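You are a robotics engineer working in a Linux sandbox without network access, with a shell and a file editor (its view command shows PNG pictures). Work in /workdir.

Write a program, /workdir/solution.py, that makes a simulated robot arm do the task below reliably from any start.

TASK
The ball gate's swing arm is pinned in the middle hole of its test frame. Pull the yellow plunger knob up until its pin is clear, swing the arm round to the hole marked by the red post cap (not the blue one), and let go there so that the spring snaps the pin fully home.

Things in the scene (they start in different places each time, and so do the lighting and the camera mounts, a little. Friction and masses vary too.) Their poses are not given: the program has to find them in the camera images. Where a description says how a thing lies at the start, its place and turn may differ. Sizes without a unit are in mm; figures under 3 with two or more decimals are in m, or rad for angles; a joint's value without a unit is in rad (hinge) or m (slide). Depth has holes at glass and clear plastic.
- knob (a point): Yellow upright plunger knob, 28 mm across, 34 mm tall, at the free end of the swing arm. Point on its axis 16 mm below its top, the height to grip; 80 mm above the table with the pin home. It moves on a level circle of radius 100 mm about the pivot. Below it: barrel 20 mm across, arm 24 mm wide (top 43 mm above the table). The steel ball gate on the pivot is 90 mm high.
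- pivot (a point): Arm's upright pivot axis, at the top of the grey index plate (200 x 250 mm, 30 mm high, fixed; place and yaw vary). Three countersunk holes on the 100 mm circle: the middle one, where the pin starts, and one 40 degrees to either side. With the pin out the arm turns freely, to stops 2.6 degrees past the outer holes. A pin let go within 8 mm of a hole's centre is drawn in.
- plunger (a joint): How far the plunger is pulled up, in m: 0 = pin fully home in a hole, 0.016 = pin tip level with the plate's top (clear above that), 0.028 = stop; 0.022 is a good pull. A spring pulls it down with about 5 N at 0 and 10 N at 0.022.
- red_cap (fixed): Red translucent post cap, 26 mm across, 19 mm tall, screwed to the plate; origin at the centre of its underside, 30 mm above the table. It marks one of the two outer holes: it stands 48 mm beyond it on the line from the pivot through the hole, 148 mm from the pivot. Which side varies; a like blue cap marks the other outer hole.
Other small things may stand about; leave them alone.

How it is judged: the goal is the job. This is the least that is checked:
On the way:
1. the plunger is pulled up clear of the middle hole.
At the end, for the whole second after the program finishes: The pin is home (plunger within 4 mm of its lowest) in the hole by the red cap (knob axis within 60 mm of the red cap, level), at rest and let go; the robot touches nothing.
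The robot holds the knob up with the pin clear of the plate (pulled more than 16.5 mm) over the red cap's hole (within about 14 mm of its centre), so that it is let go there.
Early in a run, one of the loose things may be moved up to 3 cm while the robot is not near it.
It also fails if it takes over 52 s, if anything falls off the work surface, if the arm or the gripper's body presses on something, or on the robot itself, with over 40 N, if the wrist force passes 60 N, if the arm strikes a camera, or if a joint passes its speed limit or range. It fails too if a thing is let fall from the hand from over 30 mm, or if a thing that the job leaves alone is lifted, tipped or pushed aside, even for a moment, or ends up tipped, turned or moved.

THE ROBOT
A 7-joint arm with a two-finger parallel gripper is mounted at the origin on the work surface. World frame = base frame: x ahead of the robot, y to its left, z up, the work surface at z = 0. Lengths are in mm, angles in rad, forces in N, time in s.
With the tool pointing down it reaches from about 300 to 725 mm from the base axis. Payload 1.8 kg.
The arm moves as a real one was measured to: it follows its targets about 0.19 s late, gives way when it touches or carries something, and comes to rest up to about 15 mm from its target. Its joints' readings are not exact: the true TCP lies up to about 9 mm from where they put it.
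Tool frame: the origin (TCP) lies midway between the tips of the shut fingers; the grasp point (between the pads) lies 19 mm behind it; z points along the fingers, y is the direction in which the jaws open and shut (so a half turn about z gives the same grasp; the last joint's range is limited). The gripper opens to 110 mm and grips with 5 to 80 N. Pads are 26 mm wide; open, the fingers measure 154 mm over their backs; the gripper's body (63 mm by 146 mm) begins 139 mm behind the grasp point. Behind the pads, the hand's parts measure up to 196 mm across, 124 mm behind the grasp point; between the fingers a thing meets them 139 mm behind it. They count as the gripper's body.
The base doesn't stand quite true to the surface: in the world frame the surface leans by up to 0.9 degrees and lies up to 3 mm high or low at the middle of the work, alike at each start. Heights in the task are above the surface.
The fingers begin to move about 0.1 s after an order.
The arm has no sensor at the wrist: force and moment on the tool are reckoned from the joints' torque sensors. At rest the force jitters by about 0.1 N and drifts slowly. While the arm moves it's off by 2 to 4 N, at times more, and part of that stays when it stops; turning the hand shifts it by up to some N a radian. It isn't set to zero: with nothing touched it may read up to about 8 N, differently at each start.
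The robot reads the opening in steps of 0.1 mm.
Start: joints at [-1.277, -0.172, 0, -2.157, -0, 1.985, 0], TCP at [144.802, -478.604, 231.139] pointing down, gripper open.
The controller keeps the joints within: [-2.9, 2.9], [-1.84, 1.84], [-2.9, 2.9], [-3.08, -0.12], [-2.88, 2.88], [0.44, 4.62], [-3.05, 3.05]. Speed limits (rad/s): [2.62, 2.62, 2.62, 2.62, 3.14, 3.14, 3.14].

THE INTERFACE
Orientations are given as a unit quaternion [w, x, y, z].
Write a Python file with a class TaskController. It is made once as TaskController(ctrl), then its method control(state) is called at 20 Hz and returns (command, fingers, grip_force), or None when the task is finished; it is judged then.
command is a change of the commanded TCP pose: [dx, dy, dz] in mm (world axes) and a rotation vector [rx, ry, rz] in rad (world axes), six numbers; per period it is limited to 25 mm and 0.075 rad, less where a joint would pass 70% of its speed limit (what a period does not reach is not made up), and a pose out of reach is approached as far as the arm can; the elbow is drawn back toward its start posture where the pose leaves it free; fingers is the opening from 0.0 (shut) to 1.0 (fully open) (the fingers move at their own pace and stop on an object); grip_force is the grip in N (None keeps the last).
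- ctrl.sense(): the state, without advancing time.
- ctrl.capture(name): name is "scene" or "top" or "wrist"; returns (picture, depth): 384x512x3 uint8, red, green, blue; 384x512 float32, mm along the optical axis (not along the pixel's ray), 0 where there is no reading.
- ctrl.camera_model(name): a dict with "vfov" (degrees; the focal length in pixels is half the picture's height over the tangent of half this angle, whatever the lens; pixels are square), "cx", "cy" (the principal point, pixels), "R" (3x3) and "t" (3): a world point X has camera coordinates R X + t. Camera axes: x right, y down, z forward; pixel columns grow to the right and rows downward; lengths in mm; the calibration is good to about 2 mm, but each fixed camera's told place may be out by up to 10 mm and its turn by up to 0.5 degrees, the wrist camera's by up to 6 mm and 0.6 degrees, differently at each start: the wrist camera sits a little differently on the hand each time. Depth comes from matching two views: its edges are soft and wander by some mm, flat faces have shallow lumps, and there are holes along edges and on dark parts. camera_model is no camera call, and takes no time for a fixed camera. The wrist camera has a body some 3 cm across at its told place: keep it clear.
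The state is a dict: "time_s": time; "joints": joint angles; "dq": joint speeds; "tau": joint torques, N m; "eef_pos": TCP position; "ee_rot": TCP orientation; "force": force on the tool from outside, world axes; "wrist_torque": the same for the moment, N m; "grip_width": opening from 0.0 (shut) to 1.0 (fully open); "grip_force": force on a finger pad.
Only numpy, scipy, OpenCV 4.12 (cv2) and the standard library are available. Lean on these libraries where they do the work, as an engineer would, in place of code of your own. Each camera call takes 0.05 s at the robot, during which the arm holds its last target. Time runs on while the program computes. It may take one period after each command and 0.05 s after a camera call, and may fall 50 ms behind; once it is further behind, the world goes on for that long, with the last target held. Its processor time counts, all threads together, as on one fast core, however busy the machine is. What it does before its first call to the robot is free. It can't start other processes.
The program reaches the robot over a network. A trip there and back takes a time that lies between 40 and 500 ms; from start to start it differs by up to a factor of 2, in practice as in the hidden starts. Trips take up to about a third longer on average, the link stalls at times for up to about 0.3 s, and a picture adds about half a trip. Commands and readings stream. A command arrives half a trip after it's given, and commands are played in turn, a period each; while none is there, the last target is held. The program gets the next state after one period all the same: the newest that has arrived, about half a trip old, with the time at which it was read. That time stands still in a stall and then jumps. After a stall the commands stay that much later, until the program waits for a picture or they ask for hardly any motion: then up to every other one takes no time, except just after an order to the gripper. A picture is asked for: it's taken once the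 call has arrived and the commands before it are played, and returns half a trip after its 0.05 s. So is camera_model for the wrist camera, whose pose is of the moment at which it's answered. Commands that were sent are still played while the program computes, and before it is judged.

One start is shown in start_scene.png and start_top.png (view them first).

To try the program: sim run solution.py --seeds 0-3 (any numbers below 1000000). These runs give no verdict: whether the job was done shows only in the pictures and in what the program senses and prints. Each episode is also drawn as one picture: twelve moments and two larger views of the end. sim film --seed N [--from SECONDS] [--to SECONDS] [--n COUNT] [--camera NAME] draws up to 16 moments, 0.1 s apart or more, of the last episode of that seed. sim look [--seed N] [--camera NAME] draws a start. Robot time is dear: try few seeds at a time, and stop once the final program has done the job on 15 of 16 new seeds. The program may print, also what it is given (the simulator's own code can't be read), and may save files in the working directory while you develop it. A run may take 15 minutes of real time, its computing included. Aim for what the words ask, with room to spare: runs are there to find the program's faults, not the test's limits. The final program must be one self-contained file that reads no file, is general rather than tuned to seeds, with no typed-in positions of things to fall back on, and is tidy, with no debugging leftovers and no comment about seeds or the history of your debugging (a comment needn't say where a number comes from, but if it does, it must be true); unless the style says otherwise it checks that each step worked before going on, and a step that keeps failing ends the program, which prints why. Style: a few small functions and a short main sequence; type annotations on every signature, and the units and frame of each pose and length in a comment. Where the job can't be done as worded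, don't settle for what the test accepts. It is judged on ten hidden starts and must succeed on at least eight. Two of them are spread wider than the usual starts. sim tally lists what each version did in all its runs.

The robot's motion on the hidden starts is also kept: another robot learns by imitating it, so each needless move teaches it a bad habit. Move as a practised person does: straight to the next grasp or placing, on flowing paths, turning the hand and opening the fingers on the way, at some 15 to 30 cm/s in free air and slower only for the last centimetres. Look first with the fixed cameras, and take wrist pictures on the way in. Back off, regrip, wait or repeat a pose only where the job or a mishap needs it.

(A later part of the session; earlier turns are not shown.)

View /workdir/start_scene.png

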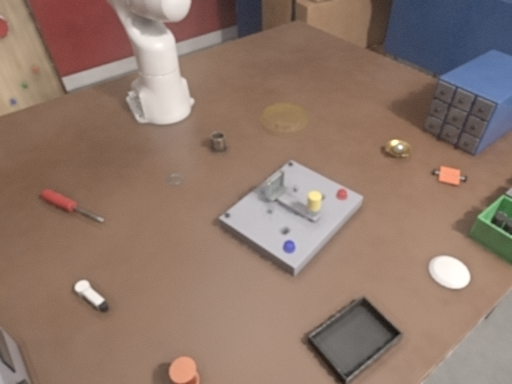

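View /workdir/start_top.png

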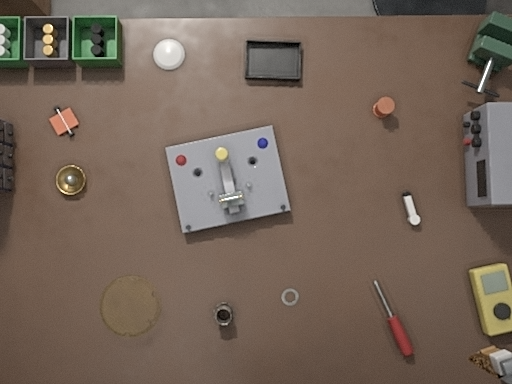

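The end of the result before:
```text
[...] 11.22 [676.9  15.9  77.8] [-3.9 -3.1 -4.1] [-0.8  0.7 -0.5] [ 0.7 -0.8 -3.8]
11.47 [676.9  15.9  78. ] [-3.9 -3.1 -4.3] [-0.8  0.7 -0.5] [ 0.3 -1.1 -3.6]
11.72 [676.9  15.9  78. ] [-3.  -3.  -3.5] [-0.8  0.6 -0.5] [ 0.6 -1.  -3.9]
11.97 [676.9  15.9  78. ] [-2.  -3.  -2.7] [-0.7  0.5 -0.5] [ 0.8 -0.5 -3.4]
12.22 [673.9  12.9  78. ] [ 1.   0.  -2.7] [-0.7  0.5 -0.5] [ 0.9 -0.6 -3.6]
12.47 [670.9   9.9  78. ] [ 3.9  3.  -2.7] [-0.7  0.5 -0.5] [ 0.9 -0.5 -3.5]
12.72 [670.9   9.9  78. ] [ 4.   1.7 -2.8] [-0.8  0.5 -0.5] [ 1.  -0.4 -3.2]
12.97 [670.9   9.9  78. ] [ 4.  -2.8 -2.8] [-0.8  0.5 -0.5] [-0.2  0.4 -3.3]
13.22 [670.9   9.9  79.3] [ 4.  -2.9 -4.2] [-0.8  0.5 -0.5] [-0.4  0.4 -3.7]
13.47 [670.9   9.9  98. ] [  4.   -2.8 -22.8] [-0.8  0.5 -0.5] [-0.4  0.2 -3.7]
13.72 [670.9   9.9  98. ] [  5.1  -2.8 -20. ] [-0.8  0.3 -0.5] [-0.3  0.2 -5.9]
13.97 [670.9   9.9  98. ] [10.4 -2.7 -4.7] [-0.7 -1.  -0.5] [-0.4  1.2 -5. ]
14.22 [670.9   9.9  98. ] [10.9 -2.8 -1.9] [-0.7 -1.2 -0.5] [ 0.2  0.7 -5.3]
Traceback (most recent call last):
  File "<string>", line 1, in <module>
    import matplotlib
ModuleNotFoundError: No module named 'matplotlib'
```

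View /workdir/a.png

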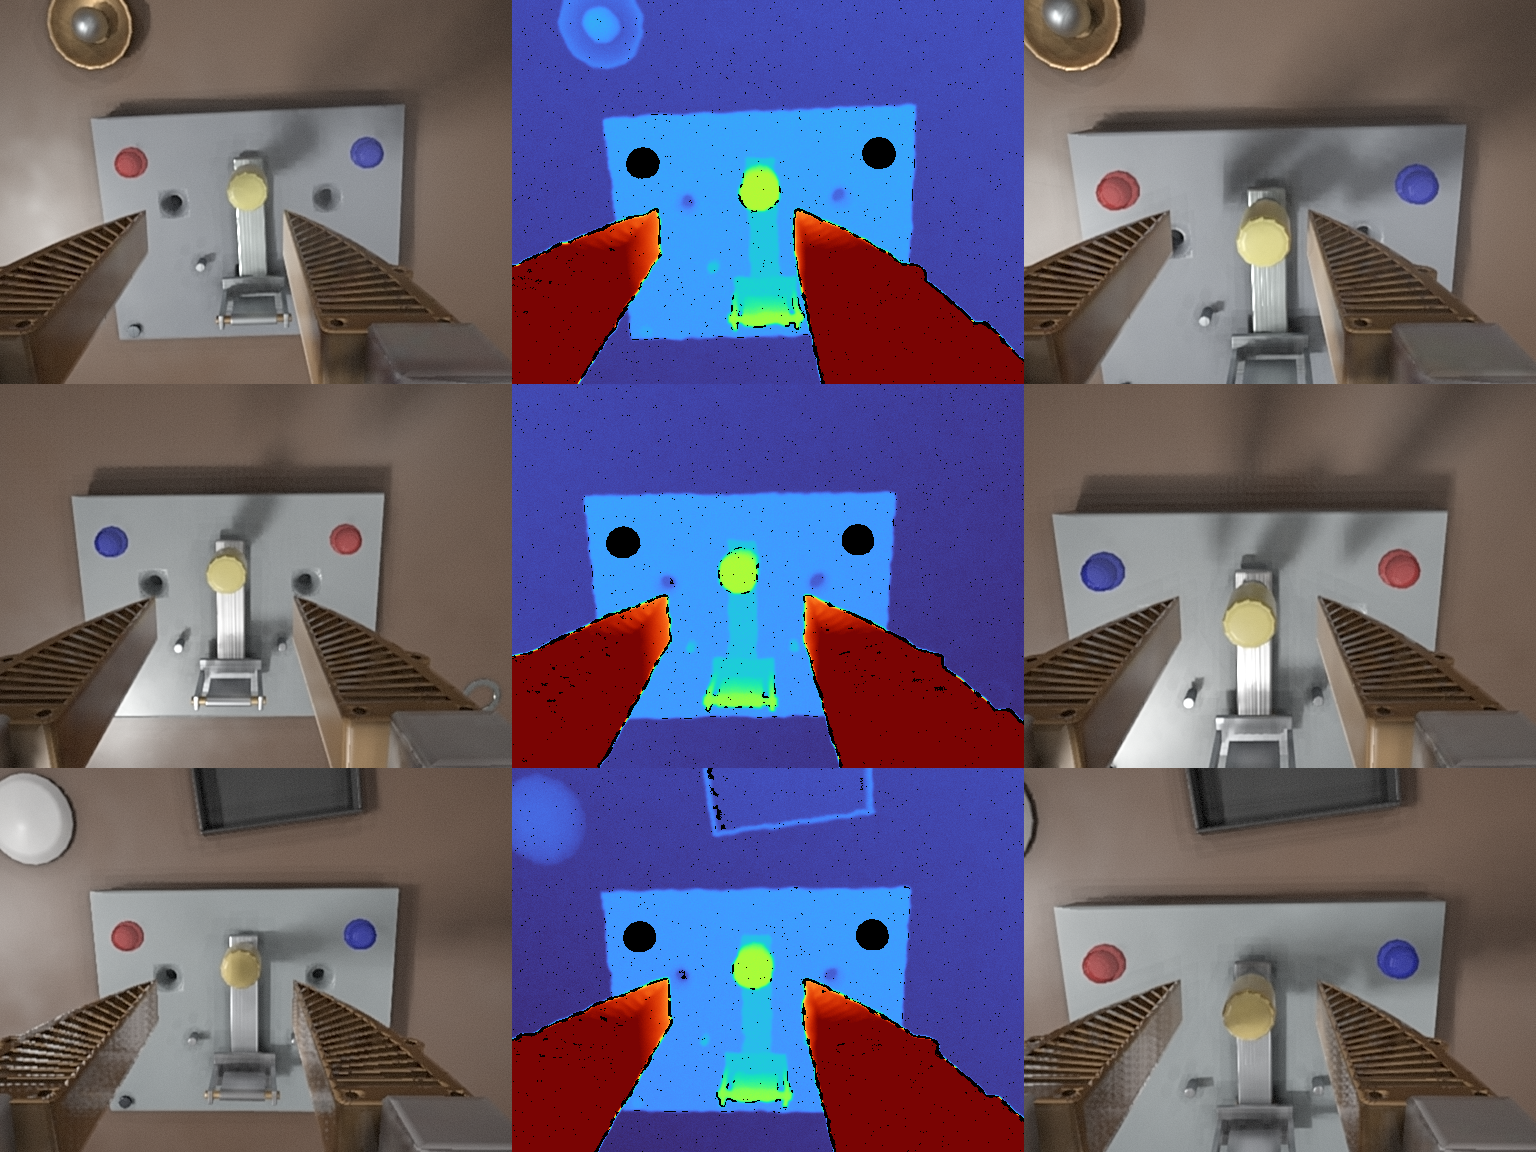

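```bash
cd /workdir; cat > v4.py <<'E'
import pickle,glob,numpy as np,cv2
from scipy.spatial.transform import Rotation as Ro
np.set_printoptions(precision=1,suppress=True,linewidth=200)
exec(open('v.py').read().split('rows=[]')[0])
def an(im,d,m,st,full):
    R=Ro.from_quat(np.roll(st['ee_rot'],-1)).as_matrix();W=cloud(d,m);T=((W-st['eef_pos'])@R)[d>0];w=st['grip_width']*55
    for s in(-1,1):
        F=T[(T[:,2]<20)&(T[:,2]>-70)&(abs(T[:,0])<30)&(abs(T[:,1]*s-w-8)<25)]
        print(' side',s,'w',round(w,1),'zmax',np.percentile(F[:,2],[98,99,99.5,100]),end=' ')
        for z in ((-50,-40,-30,-20,-10,-5) if full else (-40,-20)):
            G=F[abs(F[:,2]-z)<2.5]
            if len(G):print('|',z,np.percentile(G[:,0],[3,90]),np.percentile(G[:,1]*s-w,[15,97]),end='')
        print()
for fn in sorted(glob.glob('d/p_*')):
    log,pics=pickle.load(open(fn,'rb'));print(fn)
    for p in pics[:2]: an(*p,1)
    for im,d,m,st in pics:
        W=cloud(d,m);h,s,v=cv2.split(cv2.cvtColor(im,cv2.COLOR_RGB2HSV));K=W[(h>17)&(h<36)&(s>55)&(v>90)&(abs(W[...,2]-90)<20)&(np.linalg.norm(W[...,:2]-st['eef_pos'][:2],axis=2)<32)]
        z=np.median(K[:,2]);print('knob',K[K[:,2]>z-3].mean(0),np.median(W[abs(W[...,2]-30)<12][:,2]))
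for fn in sorted(glob.glob('d/g_*')):
    o=pickle.load(open(fn,'rb'));print(fn);an(*o['wrist'],o['st'],0)
im,d,m,st=pics[0];z=cloud(d,m)[...,2]
c=cv2.applyColorMap(np.clip((z-120)*3,0,255).astype('u1'),cv2.COLORMAP_TURBO); c[d==0]=0
cv2.imwrite('a.png',cv2.resize(np.vstack([im[170:330,80:380,::-1],c[170:330,80:380]]),None,fx=4,fy=4,interpolation=0))
E
python3 v4.py
```

View /workdir/a.png

```text
d/p_499.pkl
 side -1 w 38.5 zmax [-2.5  4.6 10.  17.6] | -50 [-12.4  11.2] [ 4.7 27.8]| -40 [-11.6  10.8] [ 4.7 24.7]| -30 [-12.5  11. ] [ 4.6 21.6]| -20 [-13.8  11.2] [ 4.3 20.4]| -10 [-20.5  10.8] [ 4.4 20.8]| -5 [-21.4  10.8] [ 4.9 27. ]
 side 1 w 38.5 zmax [-0.7  6.4  9.7 17.5] | -50 [-12.9  11.8] [-4.9 19.8]| -40 [-9.2 12. ] [-4.9 20.4]| -30 [-9.6 11.9] [-5. 20.]| -20 [-17.6  11.5] [-5.2 19.2]| -10 [-12.1  11.2] [-5.  14.6]| -5 [-17.8  11.1] [-4.6 22.3]
 side -1 w 38.5 zmax [-4.7  0.9  5.3 19.2] | -50 [-14.5   9.7] [ 5.1 27.7]| -40 [-15.    9.1] [ 5.3 24.7]| -30 [-14.3   9.5] [ 5.3 22.3]| -20 [-13.3   9.5] [ 4.9 22.4]| -10 [-15.2   9.2] [ 4.9 19.9]| -5 [-18.    8.8] [ 5.3 18.2]
 side 1 w 38.5 zmax [-0.3  5.1 11.5 19.1] | -50 [-12.5  10.1] [-5.4 20.1]| -40 [-14.8  10.2] [-5.5 19.8]| -30 [-17.8   9.9] [-5.4 17.3]| -20 [-12.4   9.7] [-5.6 16.1]| -10 [-4.5  9.8] [-5.5  9.6]| -5 [-7.5  9.7] [-5.  20.3]
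knob [512.2 217.2 101.2] 35.09789133890484
knob [506.9 211.2 103.7] 37.448199425685345
knob [506.4 213.4 103.6] 37.69271765151343
d/p_544.pkl
 side -1 w 38.5 zmax [-2.8  2.7  8.7 18.9] | -50 [-14.8  10.1] [-0.5 23.1]| -40 [-13.2  10.1] [-0.1 21.4]| -30 [-13.6   9.6] [ 0.  21.8]| -20 [-14.6   9.6] [-0.3 16.4]| -10 [-16.6  10.3] [-0.3  8. ]| -5 [-21.3   9.7] [ 0.2 14.3]
 side 1 w 38.5 zmax [ 1.6  8.5 13.1 19.9] | -50 [-10.5  10.3] [ 0.1 25.2]| -40 [-10.8  10. ] [ 0.1 22.6]| -30 [-12.5   9.8] [-0.2 21.4]| -20 [-17.9  10.4] [-0.1 16.9]| -10 [-17.2  10.8] [ 0.3 14.4]| -5 [-22.8  10.3] [ 0.4 20.9]
 side -1 w 38.5 zmax [-3.4  1.6  7.8 15.6] | -50 [-14.4   8.7] [-0.4 24.3]| -40 [-14.6   8.6] [-0.4 19. ]| -30 [-14.7   8.4] [-0.4 18.7]| -20 [-14.7   8.4] [-0.4 20.7]| -10 [-17.    8.8] [-0.3 15.5]| -5 [-23.5   8.1] [ 0.4 30.1]
 side 1 w 38.5 zmax [-3.   2.1  7.9 19.4] | -50 [-14.    8.9] [ 0.5 24.7]| -40 [-20.    8.4] [ 0.3 22.9]| -30 [-13.4   8.7] [ 0.  24.8]| -20 [-17.8   8.6] [ 0.1 15. ]| -10 [-19.1   9. ] [ 0.4 12.1]| -5 [-27.7   8.8] [ 0.4 23.9]
knob [549.1  -1.2  98.9] 33.0024781247136
knob [544.2  -3.5 100.7] 34.64407560932975
knob [544.2  -2.  100.8] 34.861338698021115
d/p_673.pkl
 side -1 w 38.5 zmax [-2.   2.1  6.3 17.9] | -50 [-14.2  10.5] [-0.2 24.3]| -40 [-15.2  10.2] [-0.2 21. ]| -30 [-13.5  10.1] [-0.2 20.6]| -20 [-16.3  10.1] [-0.5 16.1]| -10 [-18.7  10.3] [-0.5 14.4]| -5 [-21.8  10.1] [-0.2 13. ]
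 side 1 w 38.5 zmax [ 0.   7.4 13.6 19.7] | -50 [-11.5   9.7] [-0.1 26.2]| -40 [-13.1   9.5] [ 0.3 22.6]| -30 [-15.2   9.4] [ 0.2 18.2]| -20 [-13.4   9.7] [ 0.2 18.1]| -10 [-16.6  10.1] [ 0.6 21.3]| -5 [-17.8   9.7] [ 0.6 20.1]
 side -1 w 38.5 zmax [-2.1  3.6  7.9 19.8] | -50 [-15.1   8.6] [ 0.1 25.1]| -40 [-14.7   8.3] [ 0.2 23.6]| -30 [-14.7   8.1] [ 0.1 20.3]| -20 [-16.    8.3] [-0.1 15.5]| -10 [-15.6   8.6] [-0.1 10.3]| -5 [-24.3   8.6] [ 0.1 16.4]
 side 1 w 38.5 zmax [ 0.5 10.7 14.5 20. ] | -50 [-16.2   7.9] [-0.3 24.9]| -40 [-12.1   7.8] [-0.2 20.3]| -30 [-15.    7.7] [-0.1 18.9]| -20 [-18.7   7.9] [-0.1 19.8]| -10 [-20.2   8.1] [-0.1 22.6]| -5 [-16.6   7.8] [ 0.1 16.1]
knob [677.5   8.6  98. ] 32.020104020221964
knob [671.5   7.4  99.2] 33.23700696703571
knob [670.5   9.4  99.3] 33.470077027291865
d/g_1799187383504.pkl
 side -1 w 55.0 zmax [-3.8  2.7  8.9 19.4] | -40 [-13.8   8.6] [-0.5 20. ]| -20 [-15.9   8.3] [-0.2 13.5]
 side 1 w 55.0 zmax [-5.1  1.7  9.1 19.7] | -40 [-14.8   8.9] [ 0.7 21.7]| -20 [-16.9   8.6] [ 0.5 16.6]
d/g_1799187383671.pkl
 side -1 w 55.0 zmax [-5.   2.1  8.1 18.9] | -40 [-12.9  12.1] [ 0.8 22.1]| -20 [-10.2  12.1] [ 1.2 12.8]
 side 1 w 55.0 zmax [-4.1  1.4  8.9 18.8] | -40 [-11.8  12.5] [-1.2 19.6]| -20 [-11.4  12.2] [-1.4 16.8]
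d/g_1799187383709.pkl
 side -1 w 55.0 zmax [-2.4  5.9  8.4 19.3] | -40 [-15.2   7.9] [-0.2 21.2]| -20 [-16.1   8.1] [-0.  16.6]
 side 1 w 55.0 zmax [-4.1  1.1  6.4 19.8] | -40 [-15.6   7.8] [ 0.  20.4]| -20 [-18.9   7.5] [ 0.1 19. ]
d/g_1799187383757.pkl
 side -1 w 55.0 zmax [-4.7  0.2  4.6 19.3] | -40 [-13.    9.3] [ 5.4 24.1]| -20 [-16.9   9.1] [ 5.1 17.6]
 side 1 w 55.0 zmax [-3.5  2.5  8.4 19.9] | -40 [-13.5  10.2] [-5.1 17.5]| -20 [-15.5   9.8] [-5.6 19.2]
d/g_1799187386651.pkl
 side -1 w 55.0 zmax [-2.3  3.9  8.1 19.6] | -40 [-7.1 17.1] [-0.7 20.6]| -20 [-8.  17.1] [-0.5 13.4]
 side 1 w 55.0 zmax [ 0.8  6.3  9.4 19.8] | -40 [-6.5 16.6] [ 0.  21.3]| -20 [-8.4 16.2] [-0.1 18. ]
d/g_1799187386852.pkl
 side -1 w 55.0 zmax [ 0.4  5.  11.2 19.7] | -40 [-10.7  13. ] [ 1.  22.8]| -20 [-11.7  12.5] [ 0.8 18.7]
 side 1 w 55.0 zmax [ 1.9  6.3 10.5 19.5] | -40 [-8.3 13.8] [-1.3 23. ]| -20 [-9.8 13.4] [-1.  14.5]
```

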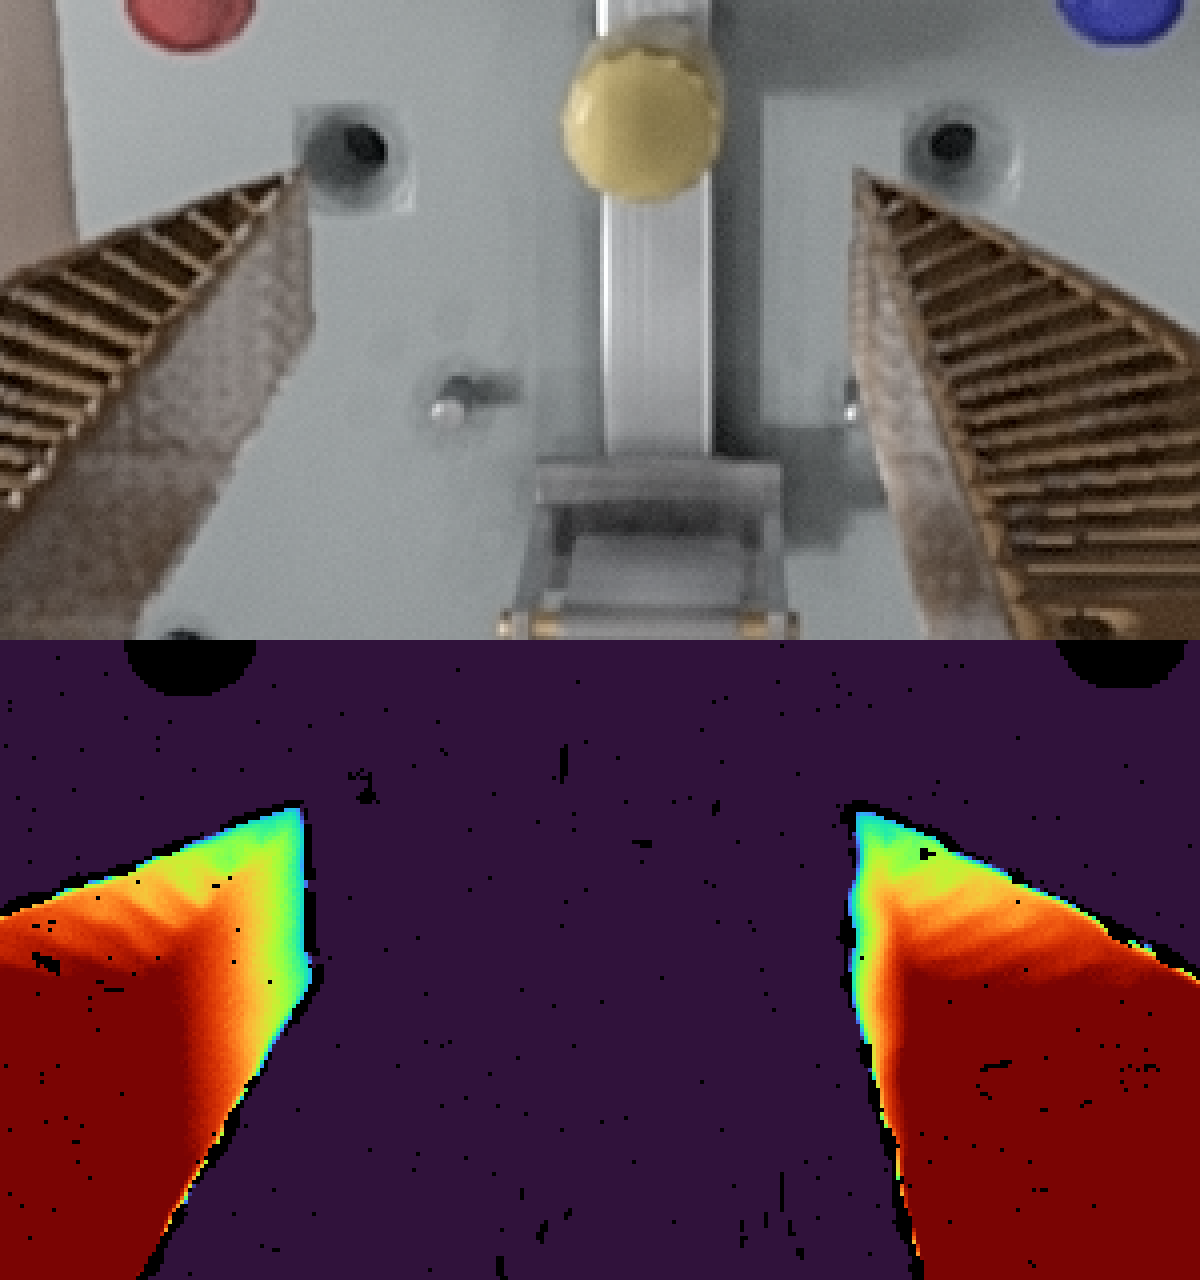

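```bash
cd /workdir; cat > solution.py <<'E'
"""Move the ball gate's swing arm to the hole by the red cap: pull the plunger, swing, let go.

Lengths are in mm, angles in rad, forces in N and times in s. Points are in the world frame
unless a comment says otherwise. A yaw is the heading about world z, from world x.
"""
from typing import Any, Callable, Iterator, NamedTuple, Optional
from itertools import product

import cv2
import numpy as np
from scipy.interpolate import BPoly
from scipy.spatial.transform import Rotation

Command = tuple[list[float], float, float]
Steps = Iterator[Command]

# The test frame.
ARM_RADIUS = 100.0             # mm, pivot to knob
CAP_RADIUS = 148.0             # mm, pivot to either cap
HOLE_ANGLE = np.radians(40.0)  # rad, middle hole to either outer hole
CAP_WIDTH = 26.0               # mm
CAP_HEIGHT = 7.0               # mm above the plate, middle of a cap's outline
KNOB_WIDTH = 28.0              # mm
KNOB_HEIGHT = 66.0             # mm above the plate, knob's top with the pin home
KNOB_Z_RANGE = (65.0, 132.0)   # mm, world z in which the knob's top can lie

# The hand.
PERIOD = 0.05                  # s
MAX_OPENING = 110.0            # mm
PAD_HALF_WIDTH = 13.0          # mm along tool x
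OPENING = 64.0                 # mm, jaws clear of the knob
GRIP_FORCE = 45.0              # N
FORCE_LIMIT = 35.0             # N on the tool, beyond the reading at the start

# The plan.
GRIP_DEPTH = 35.0              # mm, TCP below the knob's top
HOVER = 45.0                   # mm, TCP above the knob's top for a wrist picture
PULL = 23.0                    # mm, plunger lift to hold
PULL_CLEAR = 20.0              # mm, least lift at which to swing
SAG = 6.0                      # mm, how far the arm gives way to the spring
AIM = 2.5                      # mm along the arc, how near the hole to let go
ATTEMPTS = 3
UP = np.array([0.0, 0.0, 1.0])


class StepFailed(Exception):
    """A step's check did not pass; the message says why."""


class Gate(NamedTuple):
    knob: np.ndarray   # mm, world, centre of the knob's top
    pivot: np.ndarray  # mm, world, a point on the pivot axis
    goal: float        # rad, yaw of the red cap's hole about the pivot
    lift: float        # mm, how far the plunger is up


# ---------------------------------------------------------------- geometry

def wrap(angle: float) -> float:
    """The same angle (rad) within half a turn of zero."""
    return (angle + np.pi) % (2 * np.pi) - np.pi


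def heading(vector: np.ndarray) -> float:
    """Yaw (rad) of a world vector."""
    return float(np.arctan2(vector[1], vector[0]))


def level(vectors: np.ndarray) -> np.ndarray:
    """Level length (mm) of world vectors (mm)."""
    return np.hypot(vectors[..., 0], vectors[..., 1])


def tool_axes(state: dict) -> np.ndarray:
    """Rotation matrix from the tool frame to the world."""
    return Rotation.from_quat(np.roll(state["ee_rot"], -1)).as_matrix()


def turn_left(gate: Gate) -> float:
    """Angle (rad, about world z) that the swing arm has yet to turn."""
    return wrap(gate.goal - heading(gate.knob - gate.pivot))


# ---------------------------------------------------------------- seeing

def pixel_rays(model: dict, shape: tuple[int, int]) -> tuple[np.ndarray, np.ndarray]:
    """A camera's place (mm, world) and each pixel's ray (world, per mm of depth)."""
    focal = shape[0] / 2 / np.tan(np.radians(model["vfov"]) / 2)
    row, col = np.indices(shape)
    rays = np.dstack([(col - model["cx"]) / focal, (row - model["cy"]) / focal, np.ones(shape)])
    return -model["t"] @ model["R"], rays @ model["R"]


def blobs(mask: np.ndarray) -> list[tuple[np.ndarray, np.ndarray]]:
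    """Pixel rows and columns of each patch of a mask, specks left out."""
    mask = cv2.morphologyEx(mask.astype(np.uint8), cv2.MORPH_OPEN, np.ones((3, 3), np.uint8))
    _, labels, stats, _ = cv2.connectedComponentsWithStats(mask)
    found = []
    for label, (x, y, width, height, area) in enumerate(stats[1:], 1):
        if area >= 20:
            rows, cols = np.nonzero(labels[y:y + height, x:x + width] == label)
            found.append((rows + y, cols + x))
    return found


def disc_centres(patches: list[np.ndarray], width: float) -> list[np.ndarray]:
    """Centres (mm, world) of those point patches (mm, world) that are about `width` mm across."""
    return [p.mean(0) for p in patches if 0.65 < 3 * level(p - p.mean(0)).mean() / width < 1.5]


def fit_gate(knob: np.ndarray, red: np.ndarray, blue: np.ndarray) -> tuple[float, Gate]:
    """The misfit (mm) and the gate, given the knob's top and the caps' middles (mm, world)."""
    span = level(red - blue)
    back = np.cross(UP, red - blue) / max(span, 1.0) * CAP_RADIUS * np.cos(HOLE_ANGLE)
    pivot = min(((red + blue) / 2 + side * back for side in (-1, 1)),
                key=lambda point: abs(level(knob - point) - ARM_RADIUS))
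    misfit = np.hypot(level(knob - pivot) - ARM_RADIUS, span / 2 - CAP_RADIUS * np.sin(HOLE_ANGLE))
    lift = knob[2] - red[2] + CAP_HEIGHT - KNOB_HEIGHT
    return misfit, Gate(knob, pivot, heading(red - pivot), lift)


def find_gate(picture: np.ndarray, depth: np.ndarray, eye: np.ndarray,
              rays: np.ndarray) -> Optional[Gate]:
    """The knob and two caps that best fit the frame, seen from `eye` (mm, world) along `rays`."""
    points = eye + rays * depth[..., None]  # mm, world
    z = points[..., 2]
    hue, sat, val = cv2.split(cv2.cvtColor(picture, cv2.COLOR_RGB2HSV))
    yellow = (hue > 15) & (hue < 40) & (sat > 40) & (val > 70)
    reds = blobs(((hue < 7) | (hue > 168)) & (sat > 90) & (depth == 0))
    blues = blobs((hue > 103) & (hue < 135) & (sat > 90) & (depth == 0))
    patches = [points[b] for b in blobs(yellow & (z > KNOB_Z_RANGE[0]) & (z < KNOB_Z_RANGE[1]))]
    tops = [p[p[:, 2] > np.percentile(p[:, 2], 70) - 6.0] for p in patches]
    fits = []
    for knob in disc_centres(tops, KNOB_WIDTH):
        plate = z[(np.abs(level(points - knob) - 33.0) < 8.0) & (z < knob[2] - 40.0)]
        if plate.size == 0:
            continue
        # The translucent caps give no depth, so their rays are cut at their known height.
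        drop = np.percentile(plate, 40) + CAP_HEIGHT - eye[2]  # mm, world z from the camera
        caps = [disc_centres([eye + rays[b] * drop / rays[b][:, 2:] for b in colour], CAP_WIDTH)
                for colour in (reds, blues)]
        fits += [fit_gate(knob, red, blue) for red, blue in product(*caps)]
    misfit, gate = min(fits, key=lambda fit: fit[0], default=(np.inf, None))
    return gate if misfit < 10.0 else None


def mount_error(points: np.ndarray, opening: float) -> np.ndarray:
    """How far (mm, tool frame) the fingers, `opening` mm apart, seem to lie from their true
    place in the wrist camera's `points` (mm, tool frame); zero if they can't be made out."""
    near = points[(np.abs(points[..., 2] + 35.0) < 20.0) & (np.abs(points[..., 0]) < 30.0)]
    errors = []
    for side in (-1, 1):
        finger = near[np.abs(side * near[:, 1] - opening / 2 - 8.0) < 25.0]
        if len(finger) < 100:
            return np.zeros(3)
        edge, pad = np.percentile(finger[:, 0], 93), np.percentile(side * finger[:, 1], 15)
        errors.append([edge - PAD_HALF_WIDTH, side * (pad - opening / 2), 0.0])
    return np.clip(np.mean(errors, axis=0), -9.0, 9.0)


def look_fixed(ctrl: Any) -> Gate:
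    """Find the gate with the fixed cameras."""
    for name in ("top", "scene") * ATTEMPTS:
        picture, depth = ctrl.capture(name)
        gate = find_gate(picture, depth, *pixel_rays(ctrl.camera_model(name), depth.shape))
        if gate:
            return gate
    raise StepFailed("the fixed cameras do not show the knob and both caps")


def wrist_mount(ctrl: Any) -> dict:
    """The wrist camera's model with R and t (mm) in the tool frame; the arm must be at rest."""
    model, state = ctrl.camera_model("wrist"), ctrl.sense()
    return {**model, "R": model["R"] @ tool_axes(state),
            "t": model["R"] @ state["eef_pos"] + model["t"]}


def look_wrist(ctrl: Any, mount: dict) -> Gate:
    """Find the gate with the wrist camera, whose mount is trued up on the fingers in view."""
    for _ in range(ATTEMPTS):
        picture, depth = ctrl.capture("wrist")
        state = ctrl.sense()
        eye, rays = pixel_rays(mount, depth.shape)  # mm, tool frame
        eye = eye - mount_error(eye + rays * depth[..., None], state["grip_width"] * MAX_OPENING)
        axes = tool_axes(state)
        gate = find_gate(picture, depth, state["eef_pos"] + axes @ eye, rays @ axes.T)
        if gate:
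            return gate
    raise StepFailed("the wrist camera does not show the knob and both caps")


# ---------------------------------------------------------------- moving

class Hand:
    """The commanded pose of the downward-pointing hand, and the newest state of the robot."""

    def __init__(self, state: dict) -> None:
        self.state = state
        self.target = np.array(state["eef_pos"])    # mm, world, commanded TCP
        self.yaw = heading(tool_axes(state)[:, 0])  # rad, commanded yaw of tool x
        self.opening = OPENING                      # mm, commanded
        self.force_zero = np.array(state["force"])  # N, world

    @property
    def tcp(self) -> np.ndarray:
        """Measured TCP (mm, world)."""
        return np.array(self.state["eef_pos"])

    @property
    def width(self) -> float:
        """Measured opening (mm)."""
        return self.state["grip_width"] * MAX_OPENING

    def step(self, shift: np.ndarray = 0.0 * UP, turn: float = 0.0) -> Command:
        """One period's command: move by `shift` (mm, world) and `turn` (rad, about world z)."""
        self.target = self.target + shift
        self.yaw += turn
        return [*shift, 0.0, 0.0, turn], self.opening / MAX_OPENING, GRIP_FORCE

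    def check_force(self, doing: str) -> None:
        """Fail the step if the hand is pressing hard."""
        if np.linalg.norm(self.state["force"] - self.force_zero) > FORCE_LIMIT:
            raise StepFailed(f"too much force while {doing}")

    def check_hold(self, doing: str) -> None:
        """Fail the step if the knob is not between the pads, or the hand is pressing hard."""
        if abs(self.width - KNOB_WIDTH) > 7.0:
            raise StepFailed(f"no hold on the knob while {doing} (opening {self.width:.0f} mm)")
        self.check_force(doing)


def ease(cruise: float, ramp: float) -> np.ndarray:
    """Progress from 0 to 1, period by period, of a move that would take `cruise` s at full
    speed and that speeds up and slows down over `ramp` s."""
    speed = np.convolve(np.ones(int(cruise / PERIOD) + 1), np.hanning(round(ramp / PERIOD) + 2)[1:-1])
    return np.append(0.0, np.cumsum(speed)) / speed.sum()


def glide(hand: Hand, points: list[np.ndarray], yaw: float, speed: float, ramp: float) -> Steps:
    """Follow the Bezier curve from here by `points` (mm, world) at up to `speed` mm/s, with
    ramps of `ramp` s, turning to `yaw` (rad) on the way at 1 rad/s at most."""
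    curve = BPoly(np.array([hand.target, *points])[:, None], [0, 1])(np.linspace(0, 1, 200))
    run = np.append(0.0, np.cumsum(np.linalg.norm(np.diff(curve, axis=0), axis=1)))  # mm
    turn = yaw - hand.yaw
    progress = ease(max(run[-1] / speed, abs(turn)), ramp)
    path = np.column_stack([np.interp(progress * run[-1], run, axis) for axis in curve.T])
    for shift, share in zip(np.diff(path, axis=0), np.diff(progress)):
        yield hand.step(shift, share * turn)


def wait_for(hand: Hand, done: Callable[[], bool], timeout: float, problem: str) -> Steps:
    """Hold still until `done`; fail the step after `timeout` s."""
    for _ in range(round(timeout / PERIOD)):
        if done():
            return
        yield hand.step()
    raise StepFailed(problem)


def grasp_yaw(gate: Gate) -> float:
    """Yaw (rad) of tool x along the swing arm, whichever way turns the last joint less."""
    outward, along = heading(gate.knob), heading(gate.knob - gate.pivot)
    if abs(wrap(gate.goal - heading(gate.pivot))) > np.radians(120.0):
        along += np.pi
    return outward + wrap(along - outward)


# ---------------------------------------------------------------- the job's steps

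def approach(hand: Hand, gate: Gate) -> Steps:
    """Fly to above the knob, keeping high over the bench and bowing out round the base."""
    hover = gate.knob + HOVER * UP     # mm, world
    via = (hand.target + hover) / 2    # mm, world
    via[:2] *= max(1.0, 430.0 / level(via))
    via[2] = max(hand.target[2], hover[2])
    yield from glide(hand, [via, hover + 50.0 * UP, hover], grasp_yaw(gate), 290.0, 0.8)
    yield from (hand.step() for _ in range(3))


def grip(hand: Hand, gate: Gate) -> Steps:
    """Go down round the knob and shut the jaws on it."""
    grasp = gate.knob - GRIP_DEPTH * UP  # mm, world
    for command in glide(hand, [gate.knob + 20.0 * UP, gate.knob, grasp], grasp_yaw(gate), 160.0, 0.5):
        yield command
        hand.check_force("going down")
    yield from wait_for(hand, lambda: np.linalg.norm(hand.tcp - grasp) < 15.0, 2.0,
                        "the hand did not reach the knob")
    hand.opening = 0.0
    yield from wait_for(hand, lambda: hand.state["grip_force"] > GRIP_FORCE / 2, 2.5,
                        "the jaws did not grip")
    hand.check_hold("gripping")


def pull(hand: Hand, home_z: float) -> Steps:
    """Pull the pin clear; `home_z` (mm, world) is the TCP's height with the pin home."""
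    rise = home_z + PULL + SAG - hand.tcp[2]  # mm
    yield from glide(hand, [hand.target + rise * UP], hand.yaw, 90.0, 0.3)
    for tick in range(50):
        hand.check_hold("pulling")
        if hand.tcp[2] - home_z > PULL_CLEAR:
            return
        yield hand.step(0.4 * (tick > 6) * UP)
    raise StepFailed("the plunger did not come up")


def swing(hand: Hand, gate: Gate, start: np.ndarray, home_z: float) -> Steps:
    """Carry the raised knob round to the goal, the hand turning with it. `start` (mm, world) is
    the TCP as it gripped and `home_z` (mm, world) the TCP's height with the pin home."""
    def advance(turn: float) -> Command:
        hand.check_hold("swinging")
        spoke = hand.target - gate.pivot  # mm, world axes
        trim = 0.05 * (home_z + PULL - hand.tcp[2])  # mm, world z
        return hand.step(Rotation.from_rotvec(turn * UP).apply(spoke) - spoke + trim * UP, turn)

    angle = turn_left(gate)
    goal = heading(start - gate.pivot) + angle  # rad, yaw of the TCP about the pivot
    for share in np.diff(ease(abs(angle) * ARM_RADIUS / 80.0, 0.5)):
        yield advance(share * angle)
    for tick in range(60):
        miss = wrap(goal - heading(hand.tcp - gate.pivot))  # rad
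        if abs(miss) * ARM_RADIUS < AIM and hand.tcp[2] - home_z > PULL_CLEAR:
            return
        yield advance(0.06 * np.clip(miss, -0.08, 0.08) * (tick > 6))
    raise StepFailed("the swing arm did not reach the red cap's hole")


def let_go(hand: Hand, gate: Gate) -> Steps:
    """Open the jaws, so that the spring drives the pin down, and rise clear of the knob."""
    hand.opening = OPENING
    yield from wait_for(hand, lambda: hand.width > KNOB_WIDTH + 4.0, 2.0, "the jaws did not open")
    rise = gate.knob[2] - gate.lift + HOVER + 10.0 - hand.target[2]  # mm
    yield from glide(hand, [hand.target + rise * UP], hand.yaw, 180.0, 0.4)
    yield from (hand.step() for _ in range(3))


def job(ctrl: Any, hand: Hand) -> Steps:
    """The main sequence."""
    mount = wrist_mount(ctrl)
    yield from approach(hand, look_fixed(ctrl))
    gate = look_wrist(ctrl, mount)
    for _ in range(ATTEMPTS):
        try:
            yield from grip(hand, gate)
            start = hand.tcp               # mm, world
            home_z = start[2] - gate.lift  # mm, world
            yield from pull(hand, home_z)
            yield from swing(hand, gate, start, home_z)
        except StepFailed as problem:
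            print(f"Letting go: {problem}.")
        yield from let_go(hand, gate)
        gate = look_wrist(ctrl, mount)
        miss = abs(turn_left(gate)) * ARM_RADIUS  # mm along the arc
        print(f"The pin is {miss:.1f} mm from the red cap's hole and {gate.lift:.1f} mm up.")
        if miss < 8.0 and gate.lift < 3.0:
            return
    raise StepFailed(f"the pin is not home by the red cap after {ATTEMPTS} attempts")


class TaskController:
    def __init__(self, ctrl: Any) -> None:
        self.hand = Hand(ctrl.sense())
        self.steps = job(ctrl, self.hand)

    def control(self, state: dict) -> Optional[Command]:
        self.hand.state = state
        try:
            return next(self.steps, None)
        except StepFailed as problem:
            print(f"Giving up: {problem}.")
            return None
E
cat > tail.py <<'E'

import pickle, time
np.set_printoptions(precision=1,suppress=True)
_T=TaskController; LOG=[]; PICS=[]; PH=['']; G={}
def _w(name):
    f=globals()[name]
    def g(hand,*a):
        PH[0]=name
        if name=='let_go' and PEEK:
            for _ in range(4): yield hand.step()
            PICS.append((*G['c'].capture('wrist'),G['c'].camera_model('wrist'),G['c'].sense()))
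        yield from f(hand,*a)
    globals()[name]=g
for n in 'approach grip pull swing let_go'.split(): _w(n)
_f=find_gate; VIEWS=[]
def find_gate(*a):
    t=time.process_time();g=_f(*a);VIEWS.append(a)
    if g: G.setdefault('k',g.knob);print('gate',g.knob,'r %.1f left %.1f lift %.1f cpu %.3f'%(level(g.knob-g.pivot),np.degrees(turn_left(g)),g.lift,time.process_time()-t))
    else: print('NO GATE')
    return g
class TaskController(_T):
    def __init__(s,c): G['c']=c; _T.__init__(s,c)
    def control(s,st):
        r=_T.control(s,st); LOG.append((PH[0],st,s.hand.target,s.hand.yaw))
        if r is None:
            fn='/workdir/d/r_%d_%d.pkl'%tuple(G['k'][:2]);print(fn);pickle.dump((LOG,PICS,VIEWS),open(fn,'wb'))
        return r
E
cat > off.py <<'E'
import pickle,glob
from solution import *
np.set_printoptions(precision=1,suppress=True)
def sh(im,d,m):
    g=find_gate(im,d,*pixel_rays(m,d.shape))
    print(g and (g.knob,g.pivot,'r %.1f left %.1f lift %.1f'%(level(g.knob-g.pivot),np.degrees(turn_left(g)),g.lift)))
for fn in sorted(glob.glob('d/g_*')):
    o=pickle.load(open(fn,'rb'));sh(*o['top']);sh(*o['scene']);print()
for fn in sorted(glob.glob('d/p_*')):
    for p in pickle.load(open(fn,'rb'))[1]: sh(*p[:3])
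E
python3 off.py
```

```text
(array([543.6,   1.4,  99.4]), array([457.3,  52.7,  42.2]), 'r 100.4 left -39.5 lift -1.8')
None

(array([531.8, -75.2, 100.6]), array([434. , -49.8,  42. ]), 'r 101.0 left 40.7 lift -0.4')
(array([534.6, -69.7,  88. ]), array([433.4, -44.2,  31.5]), 'r 104.4 left 41.4 lift -2.5')

(array([676.7,  13. ,  97.1]), array([576.2,  39.6,  41.4]), 'r 104.0 left 41.1 lift -3.3')
(array([665.7,  12.4,  93.5]), array([564.8,  40.6,  37. ]), 'r 104.8 left 43.5 lift -2.5')

(array([500.8, 223.5,  92. ]), array([417.7, 162.2,  36.5]), 'r 103.3 left 40.4 lift -3.5')
None

(array([512.9, 142.3,  93.3]), array([416.1, 169.5,  36.9]), 'r 100.6 left 41.2 lift -2.6')
(array([517.5, 136.2,  97.1]), array([415.1, 161.6,  42.1]), 'r 105.5 left 41.3 lift -4.0')

(array([603.7,  20.3,  86.3]), array([516.6,  74.4,  31. ]), 'r 102.4 left -40.5 lift -3.7')
(array([602.9,  14.9,  97. ]), array([515.5,  70.4,  43.6]), 'r 103.6 left -39.1 lift -5.7')

(array([512.1, 217.4, 100.9]), array([433.6, 155.9,  42.5]), 'r 99.8 left 39.7 lift -0.6')
(array([506.8, 211.4, 103.4]), array([427.7, 150.7,  45. ]), 'r 99.8 left 39.5 lift -0.6')
(array([506.5, 213.6, 103.4]), array([427. , 152.4,  45.1]), 'r 100.3 left 39.7 lift -0.7')
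(array([549.2,  -1.3,  98.6]), array([462.7,  49.5,  40.1]), 'r 100.3 left -38.9 lift -0.5')
(array([544.2,  -3.6, 100.3]), array([458.3,  47.5,  41.9]), 'r 100.0 left -38.8 lift -0.5')
(array([544.3,  -2. , 100.6]), array([457.7,  49.1,  41.9]), 'r 100.6 left -38.8 lift -0.4')
(array([677.7,   8.6,  97.7]), array([580.8,  32.1,  39.5]), 'r 99.7 left 40.0 lift -0.8')
(array([671.7,   7.3,  98.9]), array([574.4,  31.3,  40.7]), 'r 100.3 left 40.0 lift -0.7')
(array([670.6,   9.3,  99.1]), array([573.2,  33.3,  40.7]), 'r 100.4 left 40.2 lift -0.6')
```

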